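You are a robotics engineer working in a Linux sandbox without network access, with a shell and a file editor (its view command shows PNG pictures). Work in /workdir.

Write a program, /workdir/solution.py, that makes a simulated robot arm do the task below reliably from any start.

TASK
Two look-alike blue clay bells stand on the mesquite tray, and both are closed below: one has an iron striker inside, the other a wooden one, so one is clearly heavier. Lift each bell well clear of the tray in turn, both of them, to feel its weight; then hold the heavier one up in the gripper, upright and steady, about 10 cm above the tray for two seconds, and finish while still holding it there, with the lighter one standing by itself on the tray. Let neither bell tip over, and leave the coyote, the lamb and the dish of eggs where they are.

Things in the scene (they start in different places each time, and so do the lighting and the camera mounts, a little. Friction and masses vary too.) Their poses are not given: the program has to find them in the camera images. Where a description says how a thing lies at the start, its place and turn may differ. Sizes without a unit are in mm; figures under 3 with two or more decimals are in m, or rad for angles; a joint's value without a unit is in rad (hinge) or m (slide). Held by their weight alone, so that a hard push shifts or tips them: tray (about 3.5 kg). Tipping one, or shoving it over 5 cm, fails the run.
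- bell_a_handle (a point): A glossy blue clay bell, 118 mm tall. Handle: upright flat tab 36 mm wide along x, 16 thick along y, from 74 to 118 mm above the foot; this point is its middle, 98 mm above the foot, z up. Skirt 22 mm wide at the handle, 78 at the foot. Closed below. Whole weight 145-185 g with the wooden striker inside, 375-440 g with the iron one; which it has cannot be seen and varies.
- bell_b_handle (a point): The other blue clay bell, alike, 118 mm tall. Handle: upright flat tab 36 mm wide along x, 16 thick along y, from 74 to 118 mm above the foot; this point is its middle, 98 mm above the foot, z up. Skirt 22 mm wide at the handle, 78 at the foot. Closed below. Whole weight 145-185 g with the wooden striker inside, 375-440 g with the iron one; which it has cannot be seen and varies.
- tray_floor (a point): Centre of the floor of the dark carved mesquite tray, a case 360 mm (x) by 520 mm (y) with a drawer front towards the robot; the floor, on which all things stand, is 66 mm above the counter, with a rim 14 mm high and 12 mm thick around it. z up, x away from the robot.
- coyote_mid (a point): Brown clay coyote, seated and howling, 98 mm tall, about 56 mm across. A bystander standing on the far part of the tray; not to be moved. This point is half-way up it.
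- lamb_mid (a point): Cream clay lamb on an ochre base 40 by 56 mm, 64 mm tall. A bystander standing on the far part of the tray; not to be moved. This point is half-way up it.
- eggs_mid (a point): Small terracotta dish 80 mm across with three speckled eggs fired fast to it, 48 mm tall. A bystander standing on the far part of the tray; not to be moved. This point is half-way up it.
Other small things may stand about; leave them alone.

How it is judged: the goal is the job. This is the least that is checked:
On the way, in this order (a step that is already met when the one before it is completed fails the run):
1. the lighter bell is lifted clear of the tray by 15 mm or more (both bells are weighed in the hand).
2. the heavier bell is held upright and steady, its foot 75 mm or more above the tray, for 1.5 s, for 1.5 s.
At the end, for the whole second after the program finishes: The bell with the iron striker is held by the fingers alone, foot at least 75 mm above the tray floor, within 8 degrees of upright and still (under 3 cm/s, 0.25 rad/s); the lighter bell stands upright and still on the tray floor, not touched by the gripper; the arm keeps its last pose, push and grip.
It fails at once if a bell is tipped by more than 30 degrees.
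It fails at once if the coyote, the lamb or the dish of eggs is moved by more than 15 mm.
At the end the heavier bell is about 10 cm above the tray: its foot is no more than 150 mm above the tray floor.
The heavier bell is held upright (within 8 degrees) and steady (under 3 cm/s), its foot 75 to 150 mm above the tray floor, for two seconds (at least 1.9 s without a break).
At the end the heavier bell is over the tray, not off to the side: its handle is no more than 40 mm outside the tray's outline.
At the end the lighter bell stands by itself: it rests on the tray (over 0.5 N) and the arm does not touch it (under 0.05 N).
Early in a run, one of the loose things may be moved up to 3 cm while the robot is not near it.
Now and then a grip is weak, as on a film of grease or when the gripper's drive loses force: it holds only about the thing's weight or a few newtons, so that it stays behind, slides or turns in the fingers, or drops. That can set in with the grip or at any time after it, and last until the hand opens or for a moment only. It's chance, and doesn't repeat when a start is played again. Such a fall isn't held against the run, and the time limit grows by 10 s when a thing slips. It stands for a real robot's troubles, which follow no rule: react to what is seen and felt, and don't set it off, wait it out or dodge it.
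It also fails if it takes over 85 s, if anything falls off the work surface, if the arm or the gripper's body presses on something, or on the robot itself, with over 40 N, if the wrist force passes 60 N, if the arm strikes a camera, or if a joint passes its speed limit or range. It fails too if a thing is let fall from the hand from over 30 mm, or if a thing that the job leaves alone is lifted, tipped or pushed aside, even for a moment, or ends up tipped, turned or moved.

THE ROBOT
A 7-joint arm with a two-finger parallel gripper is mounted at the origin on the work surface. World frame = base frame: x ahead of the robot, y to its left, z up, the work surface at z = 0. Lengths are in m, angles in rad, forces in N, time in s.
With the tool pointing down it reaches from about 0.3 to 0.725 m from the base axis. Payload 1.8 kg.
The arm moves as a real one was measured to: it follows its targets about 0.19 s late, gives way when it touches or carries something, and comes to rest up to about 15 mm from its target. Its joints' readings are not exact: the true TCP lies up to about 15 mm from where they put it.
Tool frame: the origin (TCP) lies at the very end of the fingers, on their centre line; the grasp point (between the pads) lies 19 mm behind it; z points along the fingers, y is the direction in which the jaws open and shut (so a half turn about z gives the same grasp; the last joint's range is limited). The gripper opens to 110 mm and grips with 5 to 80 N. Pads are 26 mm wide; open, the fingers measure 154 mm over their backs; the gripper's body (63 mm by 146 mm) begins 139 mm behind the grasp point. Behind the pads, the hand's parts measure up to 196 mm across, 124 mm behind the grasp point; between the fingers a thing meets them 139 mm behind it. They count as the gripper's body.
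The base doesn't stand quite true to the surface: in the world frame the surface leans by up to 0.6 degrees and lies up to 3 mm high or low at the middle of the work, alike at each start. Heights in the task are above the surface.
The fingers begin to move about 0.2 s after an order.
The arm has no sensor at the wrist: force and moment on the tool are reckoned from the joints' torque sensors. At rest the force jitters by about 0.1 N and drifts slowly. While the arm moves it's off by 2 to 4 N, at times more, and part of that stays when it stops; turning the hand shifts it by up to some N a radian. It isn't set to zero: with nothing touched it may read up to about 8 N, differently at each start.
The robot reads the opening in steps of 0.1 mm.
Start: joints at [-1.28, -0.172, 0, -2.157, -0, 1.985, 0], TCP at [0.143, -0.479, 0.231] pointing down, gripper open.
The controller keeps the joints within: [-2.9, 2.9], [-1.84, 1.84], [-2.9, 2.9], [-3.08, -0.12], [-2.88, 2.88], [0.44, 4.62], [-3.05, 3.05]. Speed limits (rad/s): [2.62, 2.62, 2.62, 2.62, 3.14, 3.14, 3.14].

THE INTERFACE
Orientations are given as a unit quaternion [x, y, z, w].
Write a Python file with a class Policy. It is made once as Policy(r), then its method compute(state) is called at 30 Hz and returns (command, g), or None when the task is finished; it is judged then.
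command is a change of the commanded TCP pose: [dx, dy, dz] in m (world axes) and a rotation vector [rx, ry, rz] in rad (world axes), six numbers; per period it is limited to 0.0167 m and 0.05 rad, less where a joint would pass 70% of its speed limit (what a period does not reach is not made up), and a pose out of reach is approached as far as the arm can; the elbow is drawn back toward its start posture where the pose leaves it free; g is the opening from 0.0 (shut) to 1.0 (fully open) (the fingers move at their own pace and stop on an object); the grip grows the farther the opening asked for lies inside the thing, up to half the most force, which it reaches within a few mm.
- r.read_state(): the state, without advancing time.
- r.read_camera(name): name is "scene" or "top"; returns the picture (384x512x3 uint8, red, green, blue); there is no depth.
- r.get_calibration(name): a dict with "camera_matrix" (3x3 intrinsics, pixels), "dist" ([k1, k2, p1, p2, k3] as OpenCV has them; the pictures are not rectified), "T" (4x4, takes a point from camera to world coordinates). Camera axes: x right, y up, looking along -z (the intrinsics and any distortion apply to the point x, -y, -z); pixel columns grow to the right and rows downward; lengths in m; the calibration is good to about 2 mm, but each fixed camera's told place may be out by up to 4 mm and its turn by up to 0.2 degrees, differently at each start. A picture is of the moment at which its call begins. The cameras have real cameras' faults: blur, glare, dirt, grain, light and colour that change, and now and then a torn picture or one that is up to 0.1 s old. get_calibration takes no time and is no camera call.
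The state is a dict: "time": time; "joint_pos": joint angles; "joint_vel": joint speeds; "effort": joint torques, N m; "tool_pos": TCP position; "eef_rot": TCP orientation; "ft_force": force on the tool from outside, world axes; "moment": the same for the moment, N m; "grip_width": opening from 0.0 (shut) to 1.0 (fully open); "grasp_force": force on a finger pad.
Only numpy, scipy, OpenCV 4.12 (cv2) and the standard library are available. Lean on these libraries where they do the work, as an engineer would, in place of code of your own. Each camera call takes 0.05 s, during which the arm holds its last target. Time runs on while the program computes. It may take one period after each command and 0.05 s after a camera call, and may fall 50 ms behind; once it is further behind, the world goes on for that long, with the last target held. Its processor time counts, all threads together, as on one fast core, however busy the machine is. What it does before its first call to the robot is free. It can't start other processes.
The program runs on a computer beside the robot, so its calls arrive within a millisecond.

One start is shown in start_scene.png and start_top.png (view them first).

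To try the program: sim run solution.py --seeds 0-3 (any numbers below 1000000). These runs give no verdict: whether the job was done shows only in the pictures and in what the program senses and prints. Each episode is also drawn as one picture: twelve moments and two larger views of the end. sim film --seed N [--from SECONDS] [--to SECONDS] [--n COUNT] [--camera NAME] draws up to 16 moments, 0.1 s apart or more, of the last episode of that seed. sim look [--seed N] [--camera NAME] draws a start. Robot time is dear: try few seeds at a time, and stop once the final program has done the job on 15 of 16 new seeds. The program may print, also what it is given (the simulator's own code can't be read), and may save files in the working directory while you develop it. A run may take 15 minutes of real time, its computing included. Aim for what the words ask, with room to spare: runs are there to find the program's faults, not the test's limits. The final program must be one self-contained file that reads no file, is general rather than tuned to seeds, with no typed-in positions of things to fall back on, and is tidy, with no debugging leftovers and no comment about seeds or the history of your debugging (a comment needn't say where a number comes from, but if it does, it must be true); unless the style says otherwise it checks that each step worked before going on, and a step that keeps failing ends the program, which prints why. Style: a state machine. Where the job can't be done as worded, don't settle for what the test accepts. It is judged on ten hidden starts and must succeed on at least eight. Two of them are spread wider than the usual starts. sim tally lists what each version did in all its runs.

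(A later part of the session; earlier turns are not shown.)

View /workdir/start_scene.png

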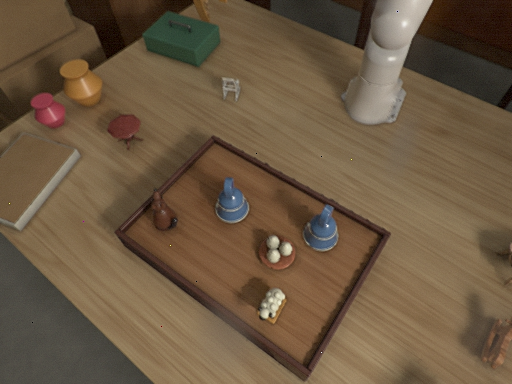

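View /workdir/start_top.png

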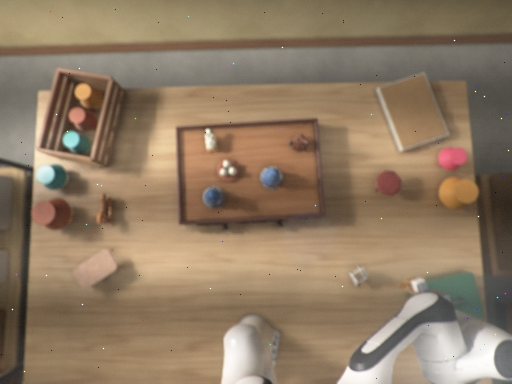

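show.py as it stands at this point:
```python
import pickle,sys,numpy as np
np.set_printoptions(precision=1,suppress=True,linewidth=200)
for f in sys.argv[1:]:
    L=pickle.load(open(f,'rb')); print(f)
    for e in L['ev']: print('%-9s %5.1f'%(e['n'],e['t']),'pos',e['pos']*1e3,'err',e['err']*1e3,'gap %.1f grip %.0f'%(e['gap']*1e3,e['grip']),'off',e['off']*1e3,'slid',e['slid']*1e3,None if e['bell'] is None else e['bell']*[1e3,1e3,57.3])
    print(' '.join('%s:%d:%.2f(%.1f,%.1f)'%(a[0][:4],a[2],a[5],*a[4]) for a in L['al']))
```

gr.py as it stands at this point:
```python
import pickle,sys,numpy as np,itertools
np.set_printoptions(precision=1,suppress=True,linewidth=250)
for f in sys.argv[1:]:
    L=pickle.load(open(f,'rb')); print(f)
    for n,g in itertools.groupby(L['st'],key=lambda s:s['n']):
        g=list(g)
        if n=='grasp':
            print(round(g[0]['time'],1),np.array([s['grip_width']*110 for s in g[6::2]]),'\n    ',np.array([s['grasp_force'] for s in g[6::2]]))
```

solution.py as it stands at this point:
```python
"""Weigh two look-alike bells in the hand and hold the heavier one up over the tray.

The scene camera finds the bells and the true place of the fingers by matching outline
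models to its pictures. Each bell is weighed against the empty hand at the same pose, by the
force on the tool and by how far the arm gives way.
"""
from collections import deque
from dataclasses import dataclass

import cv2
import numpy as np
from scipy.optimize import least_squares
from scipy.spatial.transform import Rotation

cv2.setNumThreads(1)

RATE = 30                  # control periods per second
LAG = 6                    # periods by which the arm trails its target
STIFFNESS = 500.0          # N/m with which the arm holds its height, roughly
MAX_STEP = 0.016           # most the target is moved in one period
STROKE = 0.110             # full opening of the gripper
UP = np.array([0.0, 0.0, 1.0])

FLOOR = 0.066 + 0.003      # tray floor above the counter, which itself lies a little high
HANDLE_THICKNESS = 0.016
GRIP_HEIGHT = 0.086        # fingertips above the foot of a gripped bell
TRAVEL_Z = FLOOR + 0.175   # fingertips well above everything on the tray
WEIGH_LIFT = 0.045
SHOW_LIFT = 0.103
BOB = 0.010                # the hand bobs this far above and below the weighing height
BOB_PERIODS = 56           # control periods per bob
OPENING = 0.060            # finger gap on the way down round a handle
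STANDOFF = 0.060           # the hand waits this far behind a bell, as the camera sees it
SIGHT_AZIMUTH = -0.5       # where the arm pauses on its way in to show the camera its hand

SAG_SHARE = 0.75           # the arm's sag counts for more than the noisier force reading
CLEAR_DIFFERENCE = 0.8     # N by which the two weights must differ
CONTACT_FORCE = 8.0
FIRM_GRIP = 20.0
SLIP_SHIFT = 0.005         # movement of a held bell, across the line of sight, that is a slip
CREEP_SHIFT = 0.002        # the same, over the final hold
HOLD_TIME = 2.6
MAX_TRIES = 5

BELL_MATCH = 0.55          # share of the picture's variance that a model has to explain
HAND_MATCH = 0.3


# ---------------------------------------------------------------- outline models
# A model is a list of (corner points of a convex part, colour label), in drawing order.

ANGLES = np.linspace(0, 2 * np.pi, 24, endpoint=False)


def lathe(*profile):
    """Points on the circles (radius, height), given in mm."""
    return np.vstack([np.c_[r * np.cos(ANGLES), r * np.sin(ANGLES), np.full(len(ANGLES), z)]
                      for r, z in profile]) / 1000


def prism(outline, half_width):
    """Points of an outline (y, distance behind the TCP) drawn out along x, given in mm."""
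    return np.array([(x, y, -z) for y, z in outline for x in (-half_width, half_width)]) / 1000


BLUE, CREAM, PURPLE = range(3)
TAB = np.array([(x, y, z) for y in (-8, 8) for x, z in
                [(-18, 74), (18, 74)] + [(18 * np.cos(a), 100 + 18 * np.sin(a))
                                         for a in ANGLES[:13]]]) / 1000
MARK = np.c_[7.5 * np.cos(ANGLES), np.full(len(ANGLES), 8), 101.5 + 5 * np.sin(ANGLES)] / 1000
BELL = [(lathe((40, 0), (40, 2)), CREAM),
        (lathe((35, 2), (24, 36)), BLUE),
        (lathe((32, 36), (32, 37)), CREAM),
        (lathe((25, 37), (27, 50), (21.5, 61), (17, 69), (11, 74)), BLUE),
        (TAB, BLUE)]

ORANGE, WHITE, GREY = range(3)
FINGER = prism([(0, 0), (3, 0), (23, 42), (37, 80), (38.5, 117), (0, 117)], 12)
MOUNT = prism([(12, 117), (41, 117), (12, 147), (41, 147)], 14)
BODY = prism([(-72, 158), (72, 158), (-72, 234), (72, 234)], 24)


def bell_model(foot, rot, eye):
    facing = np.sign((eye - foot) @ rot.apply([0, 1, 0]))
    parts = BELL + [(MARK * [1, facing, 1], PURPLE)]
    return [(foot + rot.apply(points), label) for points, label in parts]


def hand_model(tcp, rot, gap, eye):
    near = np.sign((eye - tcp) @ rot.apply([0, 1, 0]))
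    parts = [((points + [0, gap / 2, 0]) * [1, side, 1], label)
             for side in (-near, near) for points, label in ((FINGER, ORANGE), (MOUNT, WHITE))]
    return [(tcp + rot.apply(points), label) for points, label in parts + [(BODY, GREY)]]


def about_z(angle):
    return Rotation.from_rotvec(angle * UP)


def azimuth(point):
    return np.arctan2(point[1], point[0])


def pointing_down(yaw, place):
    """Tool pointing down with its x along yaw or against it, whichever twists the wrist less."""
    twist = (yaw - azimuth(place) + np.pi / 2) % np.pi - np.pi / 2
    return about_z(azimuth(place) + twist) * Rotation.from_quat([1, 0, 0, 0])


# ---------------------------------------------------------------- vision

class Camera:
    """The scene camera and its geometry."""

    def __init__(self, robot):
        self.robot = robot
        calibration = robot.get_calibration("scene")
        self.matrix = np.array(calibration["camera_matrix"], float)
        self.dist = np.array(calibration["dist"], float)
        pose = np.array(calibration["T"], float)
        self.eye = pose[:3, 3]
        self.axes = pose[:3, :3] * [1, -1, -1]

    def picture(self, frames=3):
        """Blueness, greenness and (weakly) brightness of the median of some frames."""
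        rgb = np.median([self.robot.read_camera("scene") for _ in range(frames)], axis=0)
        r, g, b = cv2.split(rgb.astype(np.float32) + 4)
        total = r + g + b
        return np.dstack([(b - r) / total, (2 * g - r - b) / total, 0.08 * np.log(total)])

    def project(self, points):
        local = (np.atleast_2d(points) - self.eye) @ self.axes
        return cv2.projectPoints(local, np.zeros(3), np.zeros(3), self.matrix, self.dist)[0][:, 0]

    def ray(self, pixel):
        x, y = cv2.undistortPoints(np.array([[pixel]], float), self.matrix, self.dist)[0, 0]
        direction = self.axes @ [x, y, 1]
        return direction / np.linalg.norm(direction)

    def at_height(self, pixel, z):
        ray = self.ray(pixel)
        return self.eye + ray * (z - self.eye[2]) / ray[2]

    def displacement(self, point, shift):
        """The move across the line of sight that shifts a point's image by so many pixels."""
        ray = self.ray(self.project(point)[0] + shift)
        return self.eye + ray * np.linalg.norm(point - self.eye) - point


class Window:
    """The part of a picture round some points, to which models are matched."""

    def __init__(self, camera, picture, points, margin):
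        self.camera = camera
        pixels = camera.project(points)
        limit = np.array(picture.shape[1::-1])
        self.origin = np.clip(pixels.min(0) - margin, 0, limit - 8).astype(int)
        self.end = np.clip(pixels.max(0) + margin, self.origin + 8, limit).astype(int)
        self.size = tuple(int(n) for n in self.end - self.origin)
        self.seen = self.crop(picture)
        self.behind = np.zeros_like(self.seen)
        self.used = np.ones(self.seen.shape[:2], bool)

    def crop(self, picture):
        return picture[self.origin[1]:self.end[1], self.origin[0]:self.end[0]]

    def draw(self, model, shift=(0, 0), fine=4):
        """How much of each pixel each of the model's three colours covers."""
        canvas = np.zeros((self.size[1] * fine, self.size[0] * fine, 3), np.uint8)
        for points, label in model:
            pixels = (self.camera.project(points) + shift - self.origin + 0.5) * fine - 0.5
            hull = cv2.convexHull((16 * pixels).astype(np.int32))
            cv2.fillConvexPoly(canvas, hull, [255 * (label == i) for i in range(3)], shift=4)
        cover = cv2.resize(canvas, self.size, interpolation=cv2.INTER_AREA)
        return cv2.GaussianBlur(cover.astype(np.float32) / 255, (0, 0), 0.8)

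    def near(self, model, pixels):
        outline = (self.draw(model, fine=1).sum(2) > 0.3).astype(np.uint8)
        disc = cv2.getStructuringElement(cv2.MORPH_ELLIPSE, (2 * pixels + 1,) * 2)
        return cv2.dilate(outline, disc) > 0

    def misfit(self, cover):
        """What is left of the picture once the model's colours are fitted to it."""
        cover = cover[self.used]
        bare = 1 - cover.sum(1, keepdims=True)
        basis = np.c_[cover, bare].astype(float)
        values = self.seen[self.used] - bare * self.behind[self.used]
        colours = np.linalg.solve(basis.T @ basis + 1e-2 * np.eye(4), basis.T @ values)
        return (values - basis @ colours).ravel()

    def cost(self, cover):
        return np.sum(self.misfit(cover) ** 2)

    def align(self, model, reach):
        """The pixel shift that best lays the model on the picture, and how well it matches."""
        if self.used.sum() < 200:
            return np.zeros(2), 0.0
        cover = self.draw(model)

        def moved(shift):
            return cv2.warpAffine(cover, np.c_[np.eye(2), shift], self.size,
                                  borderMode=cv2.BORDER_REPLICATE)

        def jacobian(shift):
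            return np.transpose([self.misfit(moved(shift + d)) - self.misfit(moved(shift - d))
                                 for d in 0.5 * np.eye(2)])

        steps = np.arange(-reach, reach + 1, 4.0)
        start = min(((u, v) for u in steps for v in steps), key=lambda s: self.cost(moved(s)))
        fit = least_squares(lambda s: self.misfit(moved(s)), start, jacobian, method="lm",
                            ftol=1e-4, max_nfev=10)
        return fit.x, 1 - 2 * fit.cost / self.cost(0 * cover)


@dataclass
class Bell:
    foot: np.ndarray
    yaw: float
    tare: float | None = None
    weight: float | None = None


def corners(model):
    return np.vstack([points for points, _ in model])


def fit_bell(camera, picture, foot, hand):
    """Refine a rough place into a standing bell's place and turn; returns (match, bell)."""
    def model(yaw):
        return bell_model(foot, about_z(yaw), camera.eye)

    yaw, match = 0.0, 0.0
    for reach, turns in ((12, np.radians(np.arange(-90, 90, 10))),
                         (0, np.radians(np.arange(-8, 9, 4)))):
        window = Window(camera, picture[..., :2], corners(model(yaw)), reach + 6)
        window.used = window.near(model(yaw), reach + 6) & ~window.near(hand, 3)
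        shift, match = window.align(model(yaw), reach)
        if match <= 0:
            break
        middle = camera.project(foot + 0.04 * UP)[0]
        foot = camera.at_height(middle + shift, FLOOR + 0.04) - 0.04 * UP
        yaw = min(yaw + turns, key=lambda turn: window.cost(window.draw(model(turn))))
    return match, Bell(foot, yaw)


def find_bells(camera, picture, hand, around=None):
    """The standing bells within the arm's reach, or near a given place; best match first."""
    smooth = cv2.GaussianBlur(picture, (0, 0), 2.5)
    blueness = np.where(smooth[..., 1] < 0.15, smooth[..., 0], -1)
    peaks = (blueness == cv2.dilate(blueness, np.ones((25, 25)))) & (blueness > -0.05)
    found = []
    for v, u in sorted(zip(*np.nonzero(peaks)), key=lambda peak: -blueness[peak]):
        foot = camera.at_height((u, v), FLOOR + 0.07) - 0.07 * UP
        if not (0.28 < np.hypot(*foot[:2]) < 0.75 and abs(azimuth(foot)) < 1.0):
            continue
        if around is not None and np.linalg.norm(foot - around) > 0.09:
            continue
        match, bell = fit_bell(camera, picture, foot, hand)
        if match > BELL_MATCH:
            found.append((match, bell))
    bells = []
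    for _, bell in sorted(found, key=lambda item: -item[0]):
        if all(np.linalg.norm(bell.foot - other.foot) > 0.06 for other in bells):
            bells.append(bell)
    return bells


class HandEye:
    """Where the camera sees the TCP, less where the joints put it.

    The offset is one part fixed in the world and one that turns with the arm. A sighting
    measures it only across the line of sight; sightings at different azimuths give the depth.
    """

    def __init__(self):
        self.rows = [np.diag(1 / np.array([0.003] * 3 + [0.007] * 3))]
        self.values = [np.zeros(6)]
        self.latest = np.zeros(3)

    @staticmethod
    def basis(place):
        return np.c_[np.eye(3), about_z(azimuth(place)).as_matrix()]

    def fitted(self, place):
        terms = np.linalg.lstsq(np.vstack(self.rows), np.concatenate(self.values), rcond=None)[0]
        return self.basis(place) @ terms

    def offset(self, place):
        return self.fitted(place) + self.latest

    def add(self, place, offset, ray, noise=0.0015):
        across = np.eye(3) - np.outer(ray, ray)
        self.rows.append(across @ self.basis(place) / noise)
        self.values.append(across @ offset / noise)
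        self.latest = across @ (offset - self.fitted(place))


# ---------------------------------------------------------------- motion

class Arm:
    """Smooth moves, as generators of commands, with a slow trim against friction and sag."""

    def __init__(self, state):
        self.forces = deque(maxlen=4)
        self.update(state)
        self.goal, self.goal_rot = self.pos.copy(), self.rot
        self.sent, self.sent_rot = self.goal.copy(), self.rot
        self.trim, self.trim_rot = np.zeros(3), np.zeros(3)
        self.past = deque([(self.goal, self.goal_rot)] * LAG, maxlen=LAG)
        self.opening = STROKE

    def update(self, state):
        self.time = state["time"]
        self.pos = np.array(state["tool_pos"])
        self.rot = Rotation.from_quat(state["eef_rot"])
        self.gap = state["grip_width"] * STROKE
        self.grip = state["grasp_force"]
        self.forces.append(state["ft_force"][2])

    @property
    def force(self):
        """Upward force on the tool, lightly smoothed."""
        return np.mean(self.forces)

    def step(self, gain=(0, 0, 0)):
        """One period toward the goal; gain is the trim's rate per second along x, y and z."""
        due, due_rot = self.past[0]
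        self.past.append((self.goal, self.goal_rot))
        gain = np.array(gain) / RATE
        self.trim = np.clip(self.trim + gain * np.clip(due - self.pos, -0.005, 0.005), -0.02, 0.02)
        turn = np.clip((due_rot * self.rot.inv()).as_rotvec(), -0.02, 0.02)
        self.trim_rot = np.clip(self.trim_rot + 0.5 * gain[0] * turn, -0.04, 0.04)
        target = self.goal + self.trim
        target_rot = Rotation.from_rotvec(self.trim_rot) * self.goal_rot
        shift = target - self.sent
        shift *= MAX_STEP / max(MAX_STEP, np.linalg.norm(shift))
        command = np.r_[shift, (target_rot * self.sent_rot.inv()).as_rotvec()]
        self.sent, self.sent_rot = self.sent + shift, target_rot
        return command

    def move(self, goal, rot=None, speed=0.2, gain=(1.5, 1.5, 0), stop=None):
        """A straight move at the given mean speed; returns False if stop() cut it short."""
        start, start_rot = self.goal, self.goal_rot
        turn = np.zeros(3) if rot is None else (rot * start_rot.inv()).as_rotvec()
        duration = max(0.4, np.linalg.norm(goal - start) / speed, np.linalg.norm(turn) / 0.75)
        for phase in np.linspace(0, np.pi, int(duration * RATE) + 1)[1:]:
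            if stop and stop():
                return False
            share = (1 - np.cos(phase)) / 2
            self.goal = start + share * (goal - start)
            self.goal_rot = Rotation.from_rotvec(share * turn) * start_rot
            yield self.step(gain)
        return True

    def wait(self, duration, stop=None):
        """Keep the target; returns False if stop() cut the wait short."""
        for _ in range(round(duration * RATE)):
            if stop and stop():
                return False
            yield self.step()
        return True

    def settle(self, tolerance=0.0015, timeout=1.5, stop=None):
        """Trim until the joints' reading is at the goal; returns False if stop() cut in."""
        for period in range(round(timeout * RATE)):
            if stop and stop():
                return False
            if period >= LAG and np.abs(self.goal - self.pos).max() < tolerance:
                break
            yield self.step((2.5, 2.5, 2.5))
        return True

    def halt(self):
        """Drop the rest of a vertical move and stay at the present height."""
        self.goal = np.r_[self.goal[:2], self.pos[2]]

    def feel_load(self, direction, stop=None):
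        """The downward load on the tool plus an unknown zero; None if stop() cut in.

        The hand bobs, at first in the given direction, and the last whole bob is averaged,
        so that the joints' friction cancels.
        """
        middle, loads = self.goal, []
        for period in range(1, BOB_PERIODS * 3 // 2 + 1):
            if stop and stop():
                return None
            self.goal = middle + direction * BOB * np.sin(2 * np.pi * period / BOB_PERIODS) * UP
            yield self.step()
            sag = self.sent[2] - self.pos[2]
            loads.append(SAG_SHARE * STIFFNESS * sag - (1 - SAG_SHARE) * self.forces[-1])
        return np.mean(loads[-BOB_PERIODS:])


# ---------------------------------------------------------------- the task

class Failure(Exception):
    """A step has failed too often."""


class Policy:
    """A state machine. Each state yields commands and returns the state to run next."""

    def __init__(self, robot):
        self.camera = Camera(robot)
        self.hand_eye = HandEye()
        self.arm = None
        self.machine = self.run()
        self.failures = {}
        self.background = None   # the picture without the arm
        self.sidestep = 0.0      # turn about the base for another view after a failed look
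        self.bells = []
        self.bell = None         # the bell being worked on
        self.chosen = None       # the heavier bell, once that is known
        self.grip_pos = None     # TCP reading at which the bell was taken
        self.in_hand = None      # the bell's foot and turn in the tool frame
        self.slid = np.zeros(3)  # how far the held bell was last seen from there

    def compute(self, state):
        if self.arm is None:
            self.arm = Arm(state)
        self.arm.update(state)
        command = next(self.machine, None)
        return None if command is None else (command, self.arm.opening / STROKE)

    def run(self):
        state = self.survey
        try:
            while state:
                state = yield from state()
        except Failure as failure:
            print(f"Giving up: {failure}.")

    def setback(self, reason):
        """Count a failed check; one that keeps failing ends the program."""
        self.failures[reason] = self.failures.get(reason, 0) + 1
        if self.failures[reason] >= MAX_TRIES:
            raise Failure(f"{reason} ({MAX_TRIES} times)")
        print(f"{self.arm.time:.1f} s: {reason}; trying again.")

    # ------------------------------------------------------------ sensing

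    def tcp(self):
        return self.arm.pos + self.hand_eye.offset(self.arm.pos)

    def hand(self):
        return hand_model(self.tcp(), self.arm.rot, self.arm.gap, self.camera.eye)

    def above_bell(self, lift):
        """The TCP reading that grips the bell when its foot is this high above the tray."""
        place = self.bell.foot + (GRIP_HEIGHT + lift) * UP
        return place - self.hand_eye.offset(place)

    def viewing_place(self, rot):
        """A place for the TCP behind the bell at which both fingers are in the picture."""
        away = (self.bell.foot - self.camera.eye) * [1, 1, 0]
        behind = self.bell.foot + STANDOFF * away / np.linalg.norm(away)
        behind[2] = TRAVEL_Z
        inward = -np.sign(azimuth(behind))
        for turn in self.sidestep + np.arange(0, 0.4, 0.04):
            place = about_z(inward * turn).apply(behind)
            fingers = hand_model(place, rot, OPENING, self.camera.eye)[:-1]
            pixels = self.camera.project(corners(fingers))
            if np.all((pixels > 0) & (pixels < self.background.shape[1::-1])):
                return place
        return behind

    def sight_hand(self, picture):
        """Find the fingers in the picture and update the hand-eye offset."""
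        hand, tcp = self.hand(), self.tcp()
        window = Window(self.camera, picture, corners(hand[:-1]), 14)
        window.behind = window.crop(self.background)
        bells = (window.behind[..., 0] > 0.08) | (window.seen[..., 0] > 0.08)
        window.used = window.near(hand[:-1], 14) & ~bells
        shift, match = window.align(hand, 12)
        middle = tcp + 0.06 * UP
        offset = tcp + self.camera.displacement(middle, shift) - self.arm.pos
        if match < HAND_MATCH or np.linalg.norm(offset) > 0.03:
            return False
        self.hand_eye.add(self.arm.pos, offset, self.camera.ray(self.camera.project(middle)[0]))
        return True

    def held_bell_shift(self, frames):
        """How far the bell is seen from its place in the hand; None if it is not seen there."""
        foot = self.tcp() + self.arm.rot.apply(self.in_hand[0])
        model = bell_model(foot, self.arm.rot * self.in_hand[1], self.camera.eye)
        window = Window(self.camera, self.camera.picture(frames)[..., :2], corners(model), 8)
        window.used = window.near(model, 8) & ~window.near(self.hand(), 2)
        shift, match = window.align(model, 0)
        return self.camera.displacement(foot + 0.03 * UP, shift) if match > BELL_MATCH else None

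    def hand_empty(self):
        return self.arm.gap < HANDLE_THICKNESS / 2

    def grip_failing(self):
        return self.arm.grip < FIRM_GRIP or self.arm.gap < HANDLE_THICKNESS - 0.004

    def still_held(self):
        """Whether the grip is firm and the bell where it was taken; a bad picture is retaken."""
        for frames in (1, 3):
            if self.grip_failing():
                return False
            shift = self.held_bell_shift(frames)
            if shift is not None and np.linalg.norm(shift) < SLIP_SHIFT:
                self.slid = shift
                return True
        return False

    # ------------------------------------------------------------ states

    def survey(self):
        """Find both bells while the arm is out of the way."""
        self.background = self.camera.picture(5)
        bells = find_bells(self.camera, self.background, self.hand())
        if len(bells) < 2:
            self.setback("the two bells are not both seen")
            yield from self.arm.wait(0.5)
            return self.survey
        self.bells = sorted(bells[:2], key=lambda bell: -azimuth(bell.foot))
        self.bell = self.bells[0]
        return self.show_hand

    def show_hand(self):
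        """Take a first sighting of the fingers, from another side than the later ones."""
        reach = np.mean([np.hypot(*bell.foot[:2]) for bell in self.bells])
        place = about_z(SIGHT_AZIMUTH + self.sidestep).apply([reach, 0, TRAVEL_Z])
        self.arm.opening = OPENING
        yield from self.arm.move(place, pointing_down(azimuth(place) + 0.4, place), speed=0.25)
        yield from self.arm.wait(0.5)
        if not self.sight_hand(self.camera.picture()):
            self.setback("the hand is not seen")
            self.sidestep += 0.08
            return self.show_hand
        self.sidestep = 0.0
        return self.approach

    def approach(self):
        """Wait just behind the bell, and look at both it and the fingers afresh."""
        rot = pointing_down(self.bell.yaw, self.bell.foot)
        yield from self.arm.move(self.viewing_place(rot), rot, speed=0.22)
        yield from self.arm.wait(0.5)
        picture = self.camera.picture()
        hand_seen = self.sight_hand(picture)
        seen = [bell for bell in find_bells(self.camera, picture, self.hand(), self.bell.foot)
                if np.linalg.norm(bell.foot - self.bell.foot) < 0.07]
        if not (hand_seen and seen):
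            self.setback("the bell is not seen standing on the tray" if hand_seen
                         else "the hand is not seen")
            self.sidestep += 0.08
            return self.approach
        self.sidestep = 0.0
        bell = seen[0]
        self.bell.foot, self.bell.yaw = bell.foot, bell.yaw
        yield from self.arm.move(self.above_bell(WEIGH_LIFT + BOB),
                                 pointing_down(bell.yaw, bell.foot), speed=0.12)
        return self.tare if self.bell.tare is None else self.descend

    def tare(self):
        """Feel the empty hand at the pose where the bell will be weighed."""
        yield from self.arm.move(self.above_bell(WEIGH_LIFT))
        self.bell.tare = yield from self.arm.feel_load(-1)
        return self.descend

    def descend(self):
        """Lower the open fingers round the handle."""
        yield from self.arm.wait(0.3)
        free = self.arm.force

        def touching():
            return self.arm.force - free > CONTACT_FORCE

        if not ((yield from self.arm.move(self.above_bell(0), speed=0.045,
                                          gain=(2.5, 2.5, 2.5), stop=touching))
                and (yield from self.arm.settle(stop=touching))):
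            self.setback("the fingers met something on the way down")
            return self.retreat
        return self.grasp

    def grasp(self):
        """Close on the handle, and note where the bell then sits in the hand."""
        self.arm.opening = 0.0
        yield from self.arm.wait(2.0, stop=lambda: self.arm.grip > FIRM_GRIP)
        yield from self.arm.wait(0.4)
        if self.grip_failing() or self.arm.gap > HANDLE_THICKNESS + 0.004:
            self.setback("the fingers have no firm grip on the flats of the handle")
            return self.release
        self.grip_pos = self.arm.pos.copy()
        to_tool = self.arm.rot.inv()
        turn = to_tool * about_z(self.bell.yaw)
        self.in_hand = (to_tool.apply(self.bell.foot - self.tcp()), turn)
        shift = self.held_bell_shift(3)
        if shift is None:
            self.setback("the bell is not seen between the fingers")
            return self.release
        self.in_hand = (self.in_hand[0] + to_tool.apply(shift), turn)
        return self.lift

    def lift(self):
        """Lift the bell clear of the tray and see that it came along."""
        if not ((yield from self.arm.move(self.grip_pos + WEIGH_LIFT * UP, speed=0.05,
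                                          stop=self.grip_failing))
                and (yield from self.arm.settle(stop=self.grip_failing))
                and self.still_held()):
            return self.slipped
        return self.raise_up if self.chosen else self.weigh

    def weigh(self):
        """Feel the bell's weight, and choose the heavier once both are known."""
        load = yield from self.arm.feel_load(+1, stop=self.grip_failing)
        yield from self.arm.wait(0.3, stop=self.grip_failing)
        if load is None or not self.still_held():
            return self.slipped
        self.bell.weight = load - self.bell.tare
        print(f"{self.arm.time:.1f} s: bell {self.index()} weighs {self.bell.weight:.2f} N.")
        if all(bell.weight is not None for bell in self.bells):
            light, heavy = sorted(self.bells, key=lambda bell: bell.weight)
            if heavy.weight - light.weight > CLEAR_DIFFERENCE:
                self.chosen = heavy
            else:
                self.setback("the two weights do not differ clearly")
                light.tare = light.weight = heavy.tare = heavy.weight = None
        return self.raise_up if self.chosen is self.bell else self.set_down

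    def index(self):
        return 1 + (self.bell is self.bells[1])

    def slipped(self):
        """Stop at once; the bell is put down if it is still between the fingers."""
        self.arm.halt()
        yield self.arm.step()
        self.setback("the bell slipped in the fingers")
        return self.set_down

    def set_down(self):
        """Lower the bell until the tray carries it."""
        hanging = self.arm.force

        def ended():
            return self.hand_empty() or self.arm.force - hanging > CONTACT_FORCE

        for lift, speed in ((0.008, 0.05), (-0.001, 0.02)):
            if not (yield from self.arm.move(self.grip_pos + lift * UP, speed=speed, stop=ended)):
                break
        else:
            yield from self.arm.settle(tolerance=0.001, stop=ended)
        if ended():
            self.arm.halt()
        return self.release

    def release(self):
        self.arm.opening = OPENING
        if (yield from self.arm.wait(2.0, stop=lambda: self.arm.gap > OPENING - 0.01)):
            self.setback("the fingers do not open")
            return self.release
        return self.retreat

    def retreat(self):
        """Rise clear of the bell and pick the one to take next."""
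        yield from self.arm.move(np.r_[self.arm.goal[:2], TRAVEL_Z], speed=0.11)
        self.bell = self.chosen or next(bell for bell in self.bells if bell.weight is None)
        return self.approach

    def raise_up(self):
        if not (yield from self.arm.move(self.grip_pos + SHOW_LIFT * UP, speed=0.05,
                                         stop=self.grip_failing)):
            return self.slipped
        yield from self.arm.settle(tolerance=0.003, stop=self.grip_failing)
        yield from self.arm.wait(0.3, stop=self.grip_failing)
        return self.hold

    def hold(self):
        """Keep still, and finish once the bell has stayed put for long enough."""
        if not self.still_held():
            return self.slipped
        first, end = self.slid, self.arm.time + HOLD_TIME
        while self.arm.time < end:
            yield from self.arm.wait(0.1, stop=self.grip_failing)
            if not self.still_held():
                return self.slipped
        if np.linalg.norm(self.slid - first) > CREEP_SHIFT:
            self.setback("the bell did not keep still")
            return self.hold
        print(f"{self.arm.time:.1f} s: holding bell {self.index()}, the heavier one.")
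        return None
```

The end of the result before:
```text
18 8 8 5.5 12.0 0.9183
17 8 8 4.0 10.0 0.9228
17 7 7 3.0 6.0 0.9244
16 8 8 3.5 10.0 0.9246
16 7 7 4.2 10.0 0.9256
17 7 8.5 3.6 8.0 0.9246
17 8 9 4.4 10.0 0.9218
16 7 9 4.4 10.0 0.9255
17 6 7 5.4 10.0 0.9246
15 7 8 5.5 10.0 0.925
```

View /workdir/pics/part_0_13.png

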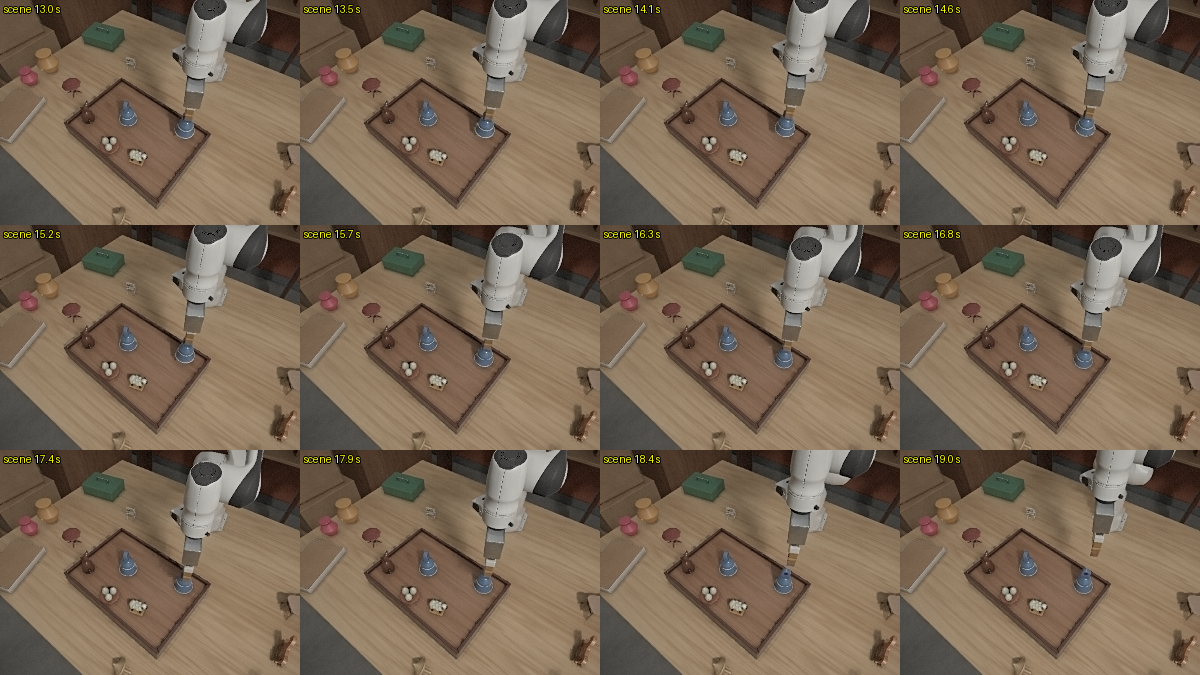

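```bash
cd /workdir; python - <<'E'
s=open('solution.py').read()
def rep(a,b):
    global s
    assert s.count(a)==1,a
    s=s.replace(a,b)
rep('''TAB = np.array([(x, y, z) for y in (-8, 8) for x, z in
                [(-18, 74), (18, 74)] + [(18 * np.cos(a),''','''# The handle is drawn a little slimmer than it is, which suits its outline in the pictures.
TAB = np.array([(x, y, z) for y in (-7, 7) for x, z in
                [(-17, 74), (17, 74)] + [(17 * np.cos(a),''')
rep("np.full(len(ANGLES), 8)","np.full(len(ANGLES), 7)")
rep('''        self.forces = deque(maxlen=4)
''','''        self.forces, self.heights = deque(maxlen=4), deque(maxlen=4)
''')
rep('''        self.forces.append(state["ft_force"][2])
''','''        self.forces.append(state["ft_force"][2])
        self.heights.append(self.pos[2])
''')
rep('''    def step(self, gain''','''    def blocked(self, free_force):
        """Whether something holds the hand up: the force has risen and the descent has stalled."""
        return self.force - free_force > CONTACT_FORCE and self.heights[0] - self.pos[2] < 0.001

    def step(self, gain''')
rep("return self.arm.force - free > CONTACT_FORCE","return self.arm.blocked(free)")
rep("self.arm.force - hanging > CONTACT_FORCE","self.arm.blocked(hanging)")
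rep('''        window.used = window.near(model, 8) & ~window.near(self.hand(), 2)
''','''        other = next(bell for bell in self.bells if bell is not self.bell)
        other_model = bell_model(other.foot, about_z(other.yaw), self.camera.eye)
        clutter = window.near(other_model, 3) & ~window.near(model, 0)
        window.used = window.near(model, 8) & ~window.near(self.hand(), 2) & ~clutter
''')
rep('''        free = self.arm.force

        def touching():
            return self.arm.blocked(free)

        if not ((yield from self.arm.move(self.above_bell(0), speed=0.045,
                                          gain=(2.5, 2.5, 2.5), stop=touching))
                and (yield from self.arm.settle(stop=touching))):
''','''        free = self.arm.force

        def touching():
            return self.arm.blocked(free)

        if not ((yield from self.arm.move(self.above_bell(0), speed=0.045,
                                          gain=(2.5, 2.5, 2.5), stop=touching))
                and (yield from self.arm.settle(stop=touching))):
            self.arm.halt()
''')
rep('''    def release(self):
''','''    def release(self):
        """Open the fingers."""
''')
rep('''    def raise_up(self):
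''','''    def raise_up(self):
        """Take the heavier bell up to the height at which it is shown."""
''')
rep('''    def index(self):
        return 1 + (self.bell is self.bells[1])

''','')
rep('''    def tcp(self):''','''    def bell_number(self):
        return 1 + (self.bell is self.bells[1])

    def tcp(self):''')
s=s.replace("self.index()","self.bell_number()")
rep('''        print(f"{self.arm.time:.1f} s: bell {self.bell_number()} weighs {self.bell.weight:.2f} N.")
''','''        self.say(f"bell {self.bell_number()} weighs about {self.bell.weight:.1f} N")
''')
rep('''print(f"{self.arm.time:.1f} s: holding bell {self.bell_number()}, the heavier one.")''','''self.say(f"holding bell {self.bell_number()}, the heavier one")''')
rep('''print(f"{self.arm.time:.1f} s: {reason}; trying again.")''','''self.say(f"{reason}; trying again")''')
rep('''print(f"Giving up: {failure}.")
''','''self.say(f"giving up: {failure}")

    def say(self, message):
        print(f"{self.arm.time:.1f} s: {message}.")
''')
open('solution.py','w').write(s)
E
cat > drop.py <<'E'

_Q=Policy
class Policy(_Q):
    t0={}
    def compute(s,st):
        c=super().compute(st)
        if c is not None and CUR[0] in('weigh','hold'):
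            t=s.t0.setdefault(CUR[0],st['time'])
            if .6<st['time']-t<.72: return c[0],.2
        return c
E
mv logs/* old/; cat solution.py hook.py drop.py > devd.py; sim run devd.py --seeds 16-17; python show.py logs/* | cut -c1-170 | grep -A5 slipped; awk 'length>100' solution.py
```

```text
seed 16: stopped at 85.00 s: out of time (85.0 s, 1.27 s of it while the program computed)
  peaks (forces smoothed over 0.04 s; joint_speed as a share of its limit): {'wrist_N': 4.84, 'joint_speed': 0.39}
  printed:
    13.6 s: the bell slipped in the fingers; trying again.
    25.1 s: bell 1 weighs about 1.7 N.
    40.2 s: the fingers have no firm grip on the flats of the handle; trying again.
    46.4 s: the fingers have no firm grip on the flats of the handle; trying again.
    52.8 s: the fingers have no firm grip on the flats of the handle; trying again.
    66.7 s: bell 2 weighs about 3.7 N.
    69.3 s: the bell slipped in the fingers; trying again.
    74.4 s: the fingers have no firm grip on the flats of the handle; trying again.
    logs/26840.pkl
seed 17: ran (75.98 s, 1.02 s of it while the program computed)
  peaks (forces smoothed over 0.04 s; joint_speed as a share of its limit): {'wrist_N': 4.75, 'joint_speed': 0.28}
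  printed:
    14.4 s: the bell slipped in the fingers; trying again.
    25.3 s: bell 1 weighs about 3.8 N.
    37.4 s: the fingers have no firm grip on the flats of the handle; trying again.
    48.4 s: bell 2 weighs about 1.7 N.
    62.4 s: the bell slipped in the fingers; trying again.
    74.6 s: holding bell 1, the heavier one.
    logs/26841.pkl
seed 16 drawn, picture: /workdir/pics/film_36_16.png
seed 17 drawn, picture: /workdir/pics/film_36_17.png
2 run
slipped    13.6 pos [513.9 -53.1 218.5] err [ 0.4 -0.1  6.2] gap 17.6 grip 0 off [-2.3  7.  -9.5] slid [ 0.3  0.5 -0.4] [510.3 -46.   46. ]
set_down   13.6 pos [513.9 -53.1 218.5] err [ 0.4 -0.2  0. ] gap 19.9 grip 0 off [-2.3  7.  -9.5] slid [ 0.3  0.5 -0.4] [510.3 -46.   46. ]
release    13.8 pos [514.4 -53.1 219.4] err [ 0.9 -0.2  0. ] gap 4.5 grip 0 off [-2.3  7.  -9.5] slid [ 0.3  0.5 -0.4] [510.3 -46.   46. ]
retreat    14.2 pos [515.  -53.1 222.8] err [ 1.5 -0.1  3.4] gap 54.8 grip 0 off [-2.3  7.  -9.5] slid [ 0.3  0.5 -0.4] [510.3 -46.   46. ]
approach   14.6 pos [513.8 -52.8 233.6] err [  0.2   0.1 -10.4] gap 60.0 grip 0 off [-2.3  7.  -9.5] slid [ 0.3  0.5 -0.4] [510.3 -46.   46. ]
descend    16.5 pos [503.8 -49.9 235.9] err [-30.9 -10.6  16.6] gap 60.0 grip 0 off [-2.4  8.1 -9.3] slid [ 0.3  0.5 -0.4] [532.1 -31.3  48. ]
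--
slipped    69.3 pos [ 448.  -200.3  266.9] err [-0.3 -1.4  1.4] gap 15.5 grip 6 off [-0.2  8.1 -8.8] slid [ 1.4  0.1 -1.1] [ 447.9 -189.8   20. ]
set_down   69.3 pos [ 448.2 -200.4  267.1] err [-0.2 -1.4  0.2] gap 18.8 grip 0 off [-0.2  8.1 -8.8] slid [ 1.4  0.1 -1.1] [ 447.9 -189.8   20. ]
release    69.5 pos [ 450.4 -201.3  272. ] err [ 2.  -2.4  0. ] gap 4.5 grip 0 off [-0.2  8.1 -8.8] slid [ 1.4  0.1 -1.1] [ 447.9 -189.8   20. ]
retreat    69.9 pos [ 450.5 -201.4  280.2] err [ 2.1 -2.5  8.2] gap 54.8 grip 0 off [-0.2  8.1 -8.8] slid [ 1.4  0.1 -1.1] [ 447.9 -189.8   20. ]
approach   70.3 pos [ 446.5 -199.7  274.4] err [-1.8 -0.7 30.4] gap 60.0 grip 0 off [-0.2  8.1 -8.8] slid [ 1.4  0.1 -1.1] [ 447.9 -189.8   20. ]
descend    71.9 pos [ 427.8 -232.1  246.9] err [-30.4   2.9  27.8] gap 60.0 grip 0 off [ 0.6  8.1 -9.1] slid [ 1.4  0.1 -1.1] [ 458.5 -226.9   16. ]
--
slipped    14.3 pos [467.9  94.8 213.5] err [0.5 0.1 5.9] gap 17.6 grip 0 off [-2.   4.8 -4.6] slid [-0.3  1.5 -0.1] [465.1  99.6   6. ]
set_down   14.4 pos [468.1  94.8 213.8] err [0.7 0.1 0.3] gap 19.9 grip 0 off [-2.   4.8 -4.6] slid [-0.3  1.5 -0.1] [465.1  99.6   6. ]
release    14.6 pos [469.8  95.2 217.4] err [2.4 0.5 0. ] gap 4.5 grip 0 off [-2.   4.8 -4.6] slid [-0.3  1.5 -0.1] [465.1  99.6   6. ]
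retreat    14.9 pos [470.5  95.4 225.5] err [3.1 0.7 8.1] gap 54.8 grip 0 off [-2.   4.8 -4.6] slid [-0.3  1.5 -0.1] [465.1  99.6   6. ]
approach   15.3 pos [468.6  95.1 236.7] err [ 1.2  0.4 -7.3] gap 60.0 grip 0 off [-2.   4.8 -4.6] slid [-0.3  1.5 -0.1] [465.1  99.6   6. ]
descend    17.1 pos [452.4  90.7 237.6] err [-31.3  -9.6  23.1] gap 60.0 grip 0 off [-2.   5.  -4.5] slid [-0.3  1.5 -0.1] [481.5 105.3   6. ]
--
slipped    62.4 pos [486.7 103.2 263. ] err [ 0.7  0.  -0.3] gap 15.4 grip 8 off [-2.   4.6 -4.9] slid [ 0.1  1.9 -0.5] [482.  107.4   6. ]
set_down   62.4 pos [486.8 103.3 263.2] err [0.8 0.1 0.2] gap 18.8 grip 0 off [-2.   4.6 -4.9] slid [ 0.1  1.9 -0.5] [482.  107.4   6. ]
release    62.6 pos [489.3 103.7 268.7] err [3.3 0.6 0. ] gap 4.5 grip 0 off [-2.   4.6 -4.9] slid [ 0.1  1.9 -0.5] [482.  107.4   6. ]
retreat    63.0 pos [488.7 103.7 275.8] err [2.7 0.5 7.1] gap 54.8 grip 0 off [-2.   4.6 -4.9] slid [ 0.1  1.9 -0.5] [482.  107.4   6. ]
approach   63.4 pos [485.1 102.7 271.4] err [-0.9 -0.5 27.4] gap 60.0 grip 0 off [-2.   4.6 -4.9] slid [ 0.1  1.9 -0.5] [482.  107.4   6. ]
descend    65.3 pos [437.2 118.8 238. ] err [-12.9  -9.1  23. ] gap 60.0 grip 0 off [-2.3  5.  -5. ] slid [ 0.1  1.9 -0.5] [447.6 132.8  34. ]
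```

```bash
cd /workdir; python gr.py logs/*; python show.py logs/26840.pkl | cut -c1-190 | sed -n 17,70p; sim film --seed 16 --from 37 --to 56 --n 12
```

View /workdir/pics/film_36_16.png

```text
logs/26840.pkl
9.8 [60.  45.8 21.4 14.2 14.2 14.2 14.2 14.2 14.2] 
     [ 0.   0.   0.6 39.1 39.1 39.1 39.1 39.1 39.1]
19.4 [60.  45.8 21.4 13.9 13.9 13.9 13.9 13.9 13.9] 
     [ 0.   0.   0.  39.9 39.9 39.9 39.9 39.9 39.9]
39.4 [60.  45.8 32.9 32.9 32.9 32.9 32.9 32.9] 
     [ 0.  0. 40. 40. 40. 40. 40. 40.]
45.7 [60.  45.8 32.7 32.7 32.7 32.7 32.7 32.7] 
     [ 0.  0. 40. 40. 40. 40. 40. 40.]
52.0 [60.  45.8 32.7 32.7 32.7 32.7 32.7 32.7] 
     [ 0.  0. 40. 40. 40. 40. 40. 40.]
60.8 [60.  45.8 21.4 13.9 13.9 13.9 13.9 13.9 13.9] 
     [ 0.   0.   2.1 40.  40.  40.  40.  40.  40. ]
73.6 [60.  45.8 21.4 13.9 13.9 13.9 15.5 15.8 15.8] 
     [ 0.   0.   1.5 39.9 40.  40.   6.6  2.9  2.7]
79.9 [60.  45.8 21.4 13.6 13.6 13.6 13.6 13.6 13.6] 
     [ 0.   0.   1.8 39.9 39.9 39.9 39.9 39.9 39.9]
logs/26841.pkl
10.2 [60.  45.8 21.4 14.  14.2 14.2 14.2 14.2 14. ] 
     [ 0.   0.   0.  39.8 39.8 39.8 39.8 39.8 39.8]
18.8 [60.  45.8 21.4 13.9 14.  14.  14.  14.  14. ] 
     [ 0.  0.  0. 40. 40. 40. 40. 40. 40.]
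36.7 [60.  45.8 21.4 13.9 14.  14.2 15.4 15.5 15.5] 
     [ 0.   0.   2.1 39.9 39.9 29.7  9.   8.3  8.2]
42.8 [60.  45.8 21.4 13.7 13.7 13.7 13.7 13.7 13.7] 
     [ 0.   0.   0.  39.9 39.9 39.9 39.9 39.9 39.9]
57.1 [60.  45.8 21.4 13.7 13.7 13.7 13.7 13.7 13.7] 
     [ 0.   0.   0.  39.9 39.9 39.9 39.9 39.9 39.9]
67.0 [60.  45.8 21.4 13.9 13.9 13.9 13.9 13.9 13.9] 
     [ 0.   0.   6.9 39.3 39.3 39.3 39.3 39.3 39.3]
lift       20.2 pos [536.2 -39.3 164.3] err [ 1.6 -0.   0. ] gap 13.9 grip 40 off [-2.5  8.  -9.3] slid [ 0.3  0.5 -0.4] [532.1 -31.3  48. ]
weigh      21.9 pos [534.8 -39.2 208.9] err [-1.5  0.1 -0.4] gap 13.9 grip 40 off [-2.5  8.  -9.3] slid [ 0.6  0.6 -0.6] [532.1 -31.3  48. ]
set_down   25.1 pos [536.7 -39.2 216.8] err [0.4 0.1 7.5] gap 13.9 grip 40 off [-2.5  8.  -9.3] slid [ 0.7  0.7 -0.7] [532.1 -31.3  48. ]
release    27.8 pos [537.  -39.  164.4] err [0.7 0.3 1.1] gap 13.9 grip 40 off [-2.5  8.  -9.3] slid [ 0.7  0.7 -0.7] [532.1 -31.3  48. ]
retreat    28.2 pos [537.5 -39.2 163.7] err [1.3 0.1 0.4] gap 55.0 grip 0 off [-2.5  8.  -9.3] slid [ 0.7  0.7 -0.7] [532.1 -31.3  48. ]
approach   28.9 pos [541.4 -39.8 222.1] err [  5.1  -0.5 -21.9] gap 60.0 grip 0 off [-2.5  8.  -9.3] slid [ 0.7  0.7 -0.7] [ 447.1 -189.5   16. ]
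tare       33.4 pos [ 441.1 -198.   215.3] err [-6.1 -0.9 -2.9] gap 60.0 grip 0 off [-0.2  7.9 -8.2] slid [ 0.7  0.7 -0.7] [ 446.8 -189.2   76. ]
descend    36.6 pos [ 451.7 -197.3  198.7] err [ 4.5 -0.2 -9.5] gap 60.0 grip 0 off [-0.2  7.9 -8.2] slid [ 0.7  0.7 -0.7] [ 446.8 -189.2   76. ]
grasp      39.4 pos [ 446.7 -195.6  162.4] err [-0.4  1.5 -0.9] gap 60.0 grip 0 off [-0.2  7.9 -8.2] slid [ 0.7  0.7 -0.7] [ 446.8 -189.2   76. ]
release    40.2 pos [ 447.7 -196.3  163.3] err [0.6 0.7 0.1] gap 32.9 grip 40 off [-0.2  7.9 -8.2] slid [ 0.7  0.7 -0.7] [ 446.8 -189.2   76. ]
retreat    40.5 pos [ 447.7 -196.3  163.3] err [0.6 0.7 0.1] gap 53.5 grip 0 off [-0.2  7.9 -8.2] slid [ 0.7  0.7 -0.7] [ 446.8 -189.2   76. ]
approach   41.2 pos [ 456.1 -199.9  224.2] err [  8.9  -2.9 -19.8] gap 60.0 grip 0 off [-0.2  7.9 -8.2] slid [ 0.7  0.7 -0.7] [ 446.8 -189.2   76. ]
descend    42.8 pos [ 425.6 -211.8  233. ] err [-21.3 -14.5  14.3] gap 60.0 grip 0 off [-0.   8.2 -8.7] slid [ 0.7  0.7 -0.7] [ 446.5 -189.1   76. ]
grasp      45.7 pos [ 447.6 -197.5  162.4] err [ 0.7 -0.2 -1.4] gap 60.0 grip 0 off [-0.3  8.2 -8.7] slid [ 0.7  0.7 -0.7] [ 446.5 -189.1   76. ]
release    46.4 pos [ 448.  -197.8  163.7] err [ 1.  -0.5 -0. ] gap 32.7 grip 40 off [-0.3  8.2 -8.7] slid [ 0.7  0.7 -0.7] [ 446.5 -189.1   76. ]
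retreat    46.7 pos [ 448.  -197.7  163.7] err [ 1.1 -0.4  0. ] gap 53.5 grip 0 off [-0.3  8.2 -8.7] slid [ 0.7  0.7 -0.7] [ 446.5 -189.1   76. ]
approach   47.4 pos [ 450.3 -199.2  226.5] err [  3.4  -1.9 -17.5] gap 60.0 grip 0 off [-0.3  8.2 -8.7] slid [ 0.7  0.7 -0.7] [ 446.5 -189.1   76. ]
descend    49.2 pos [ 424.3 -207.9  236.5] err [-23.  -10.6  17.7] gap 60.0 grip 0 off [ 0.1  8.1 -8.8] slid [ 0.7  0.7 -0.7] [ 447.  -189.2   76. ]
grasp      52.0 pos [ 447.8 -198.3  162.5] err [ 0.5 -0.9 -1.3] gap 60.0 grip 0 off [-0.2  8.1 -8.8] slid [ 0.7  0.7 -0.7] [ 447.  -189.2   76. ]
release    52.8 pos [ 448.4 -198.2  163.9] err [ 1.1 -0.9  0.1] gap 32.7 grip 40 off [-0.2  8.1 -8.8] slid [ 0.7  0.7 -0.7] [ 447.  -189.2   76. ]
retreat    53.1 pos [ 448.4 -198.1  163.9] err [ 1.2 -0.8  0.1] gap 53.5 grip 0 off [-0.2  8.1 -8.8] slid [ 0.7  0.7 -0.7] [ 447.  -189.2   76. ]
approach   53.8 pos [ 450.3 -198.6  226.2] err [  3.   -1.3 -17.8] gap 60.0 grip 0 off [-0.2  8.1 -8.8] slid [ 0.7  0.7 -0.7] [ 447.  -189.2   76. ]
descend    57.8 pos [ 446.8 -197.6  222.1] err [-1.3  0.4  3.3] gap 60.0 grip 0 off [-0.2  8.1 -8.8] slid [ 0.7  0.7 -0.7] [ 447.9 -189.8   20. ]
grasp      60.8 pos [ 447.6 -198.5  161.8] err [-0.6 -0.6 -2. ] gap 60.0 grip 0 off [-0.2  8.1 -8.8] slid [ 0.7  0.7 -0.7] [ 447.9 -189.8   20. ]
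lift       61.5 pos [ 448.4 -199.   162.5] err [ 0.2 -1.  -1.3] gap 13.9 grip 40 off [-0.2  8.1 -8.8] slid [ 0.7  0.7 -0.7] [ 447.9 -189.8   20. ]
weigh      63.5 pos [ 448.  -200.   206.2] err [-0.4 -1.1 -1.4] gap 13.9 grip 40 off [-0.2  8.1 -8.8] slid [ 0.6  0.1 -0.5] [ 447.9 -189.8   20. ]
raise_up   66.7 pos [ 447.  -200.1  216.4] err [-1.4 -1.2  8.9] gap 13.9 grip 40 off [-0.2  8.1 -8.8] slid [ 0.8  0.1 -0.6] [ 447.9 -189.8   20. ]
hold       68.4 pos [ 448.1 -200.4  266.9] err [-0.3 -1.4  1.4] gap 13.9 grip 40 off [-0.2  8.1 -8.8] slid [ 0.8  0.1 -0.6] [ 447.9 -189.8   20. ]
slipped    69.3 pos [ 448.  -200.3  266.9] err [-0.3 -1.4  1.4] gap 15.5 grip 6 off [-0.2  8.1 -8.8] slid [ 1.4  0.1 -1.1] [ 447.9 -189.8   20. ]
set_down   69.3 pos [ 448.2 -200.4  267.1] err [-0.2 -1.4  0.2] gap 18.8 grip 0 off [-0.2  8.1 -8.8] slid [ 1.4  0.1 -1.1] [ 447.9 -189.8   20. ]
release    69.5 pos [ 450.4 -201.3  272. ] err [ 2.  -2.4  0. ] gap 4.5 grip 0 off [-0.2  8.1 -8.8] slid [ 1.4  0.1 -1.1] [ 447.9 -189.8   20. ]
retreat    69.9 pos [ 450.5 -201.4  280.2] err [ 2.1 -2.5  8.2] gap 54.8 grip 0 off [-0.2  8.1 -8.8] slid [ 1.4  0.1 -1.1] [ 447.9 -189.8   20. ]
approach   70.3 pos [ 446.5 -199.7  274.4] err [-1.8 -0.7 30.4] gap 60.0 grip 0 off [-0.2  8.1 -8.8] slid [ 1.4  0.1 -1.1] [ 447.9 -189.8   20. ]
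descend    71.9 pos [ 427.8 -232.1  246.9] err [-30.4   2.9  27.8] gap 60.0 grip 0 off [ 0.6  8.1 -9.1] slid [ 1.4  0.1 -1.1] [ 458.5 -226.9   16. ]
grasp      73.6 pos [ 457.9 -234.9  165.2] err [-0.3  0.1  1.1] gap 60.0 grip 0 off [ 0.4  8.1 -9.1] slid [ 1.4  0.1 -1.1] [ 458.5 -226.9   16. ]
release    74.4 pos [ 458.9 -233.6  163.2] err [ 0.8  1.5 -0.8] gap 15.8 grip 3 off [ 0.4  8.1 -9.1] slid [ 1.4  0.1 -1.1] [ 458.5 -226.9   16. ]
retreat    74.7 pos [ 458.9 -233.4  163.1] err [ 0.8  1.6 -0.9] gap 50.9 grip 0 off [ 0.4  8.1 -9.1] slid [ 1.4  0.1 -1.1] [ 458.5 -226.9   16. ]
approach   75.4 pos [ 463.5 -235.6  219.9] err [  5.4  -0.6 -24.1] gap 60.0 grip 0 off [ 0.4  8.1 -9.1] slid [ 1.4  0.1 -1.1] [ 458.5 -226.9   16. ]
descend    77.0 pos [ 437.2 -243.2  228.6] err [-19.9 -14.7  10.1] gap 60.0 grip 0 off [ 0.3  7.9 -8.5] slid [ 1.4  0.1 -1.1] [ 457.1 -220.5   14. ]
grasp      79.9 pos [ 457.7 -229.1  162.2] err [ 0.6 -0.6 -1.4] gap 60.0 grip 0 off [ 0.1  8.  -8.5] slid [ 1.4  0.1 -1.1] [ 457.1 -220.5   14. ]
lift       80.7 pos [ 458.2 -229.5  163.4] err [ 1.  -1.  -0.1] gap 13.6 grip 40 off [ 0.1  8.  -8.5] slid [ 1.4  0.1 -1.1] [ 457.1 -220.5   14. ]
surv:6:0.92(-5.4,-7.1) surv:6:0.98(0.0,-0.1) surv:6:0.62(-4.9,-7.4) surv:6:0.93(-0.1,0.0) surv:6:0.36(-2.7,-3.0) surv:6:0.34(0.1,-0.3) show:5:0.96(3.1,5.1) appr:5:0.72(-0.5,-0.3) appr:6:0.89
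picture: /workdir/pics/part_1_16.png
```

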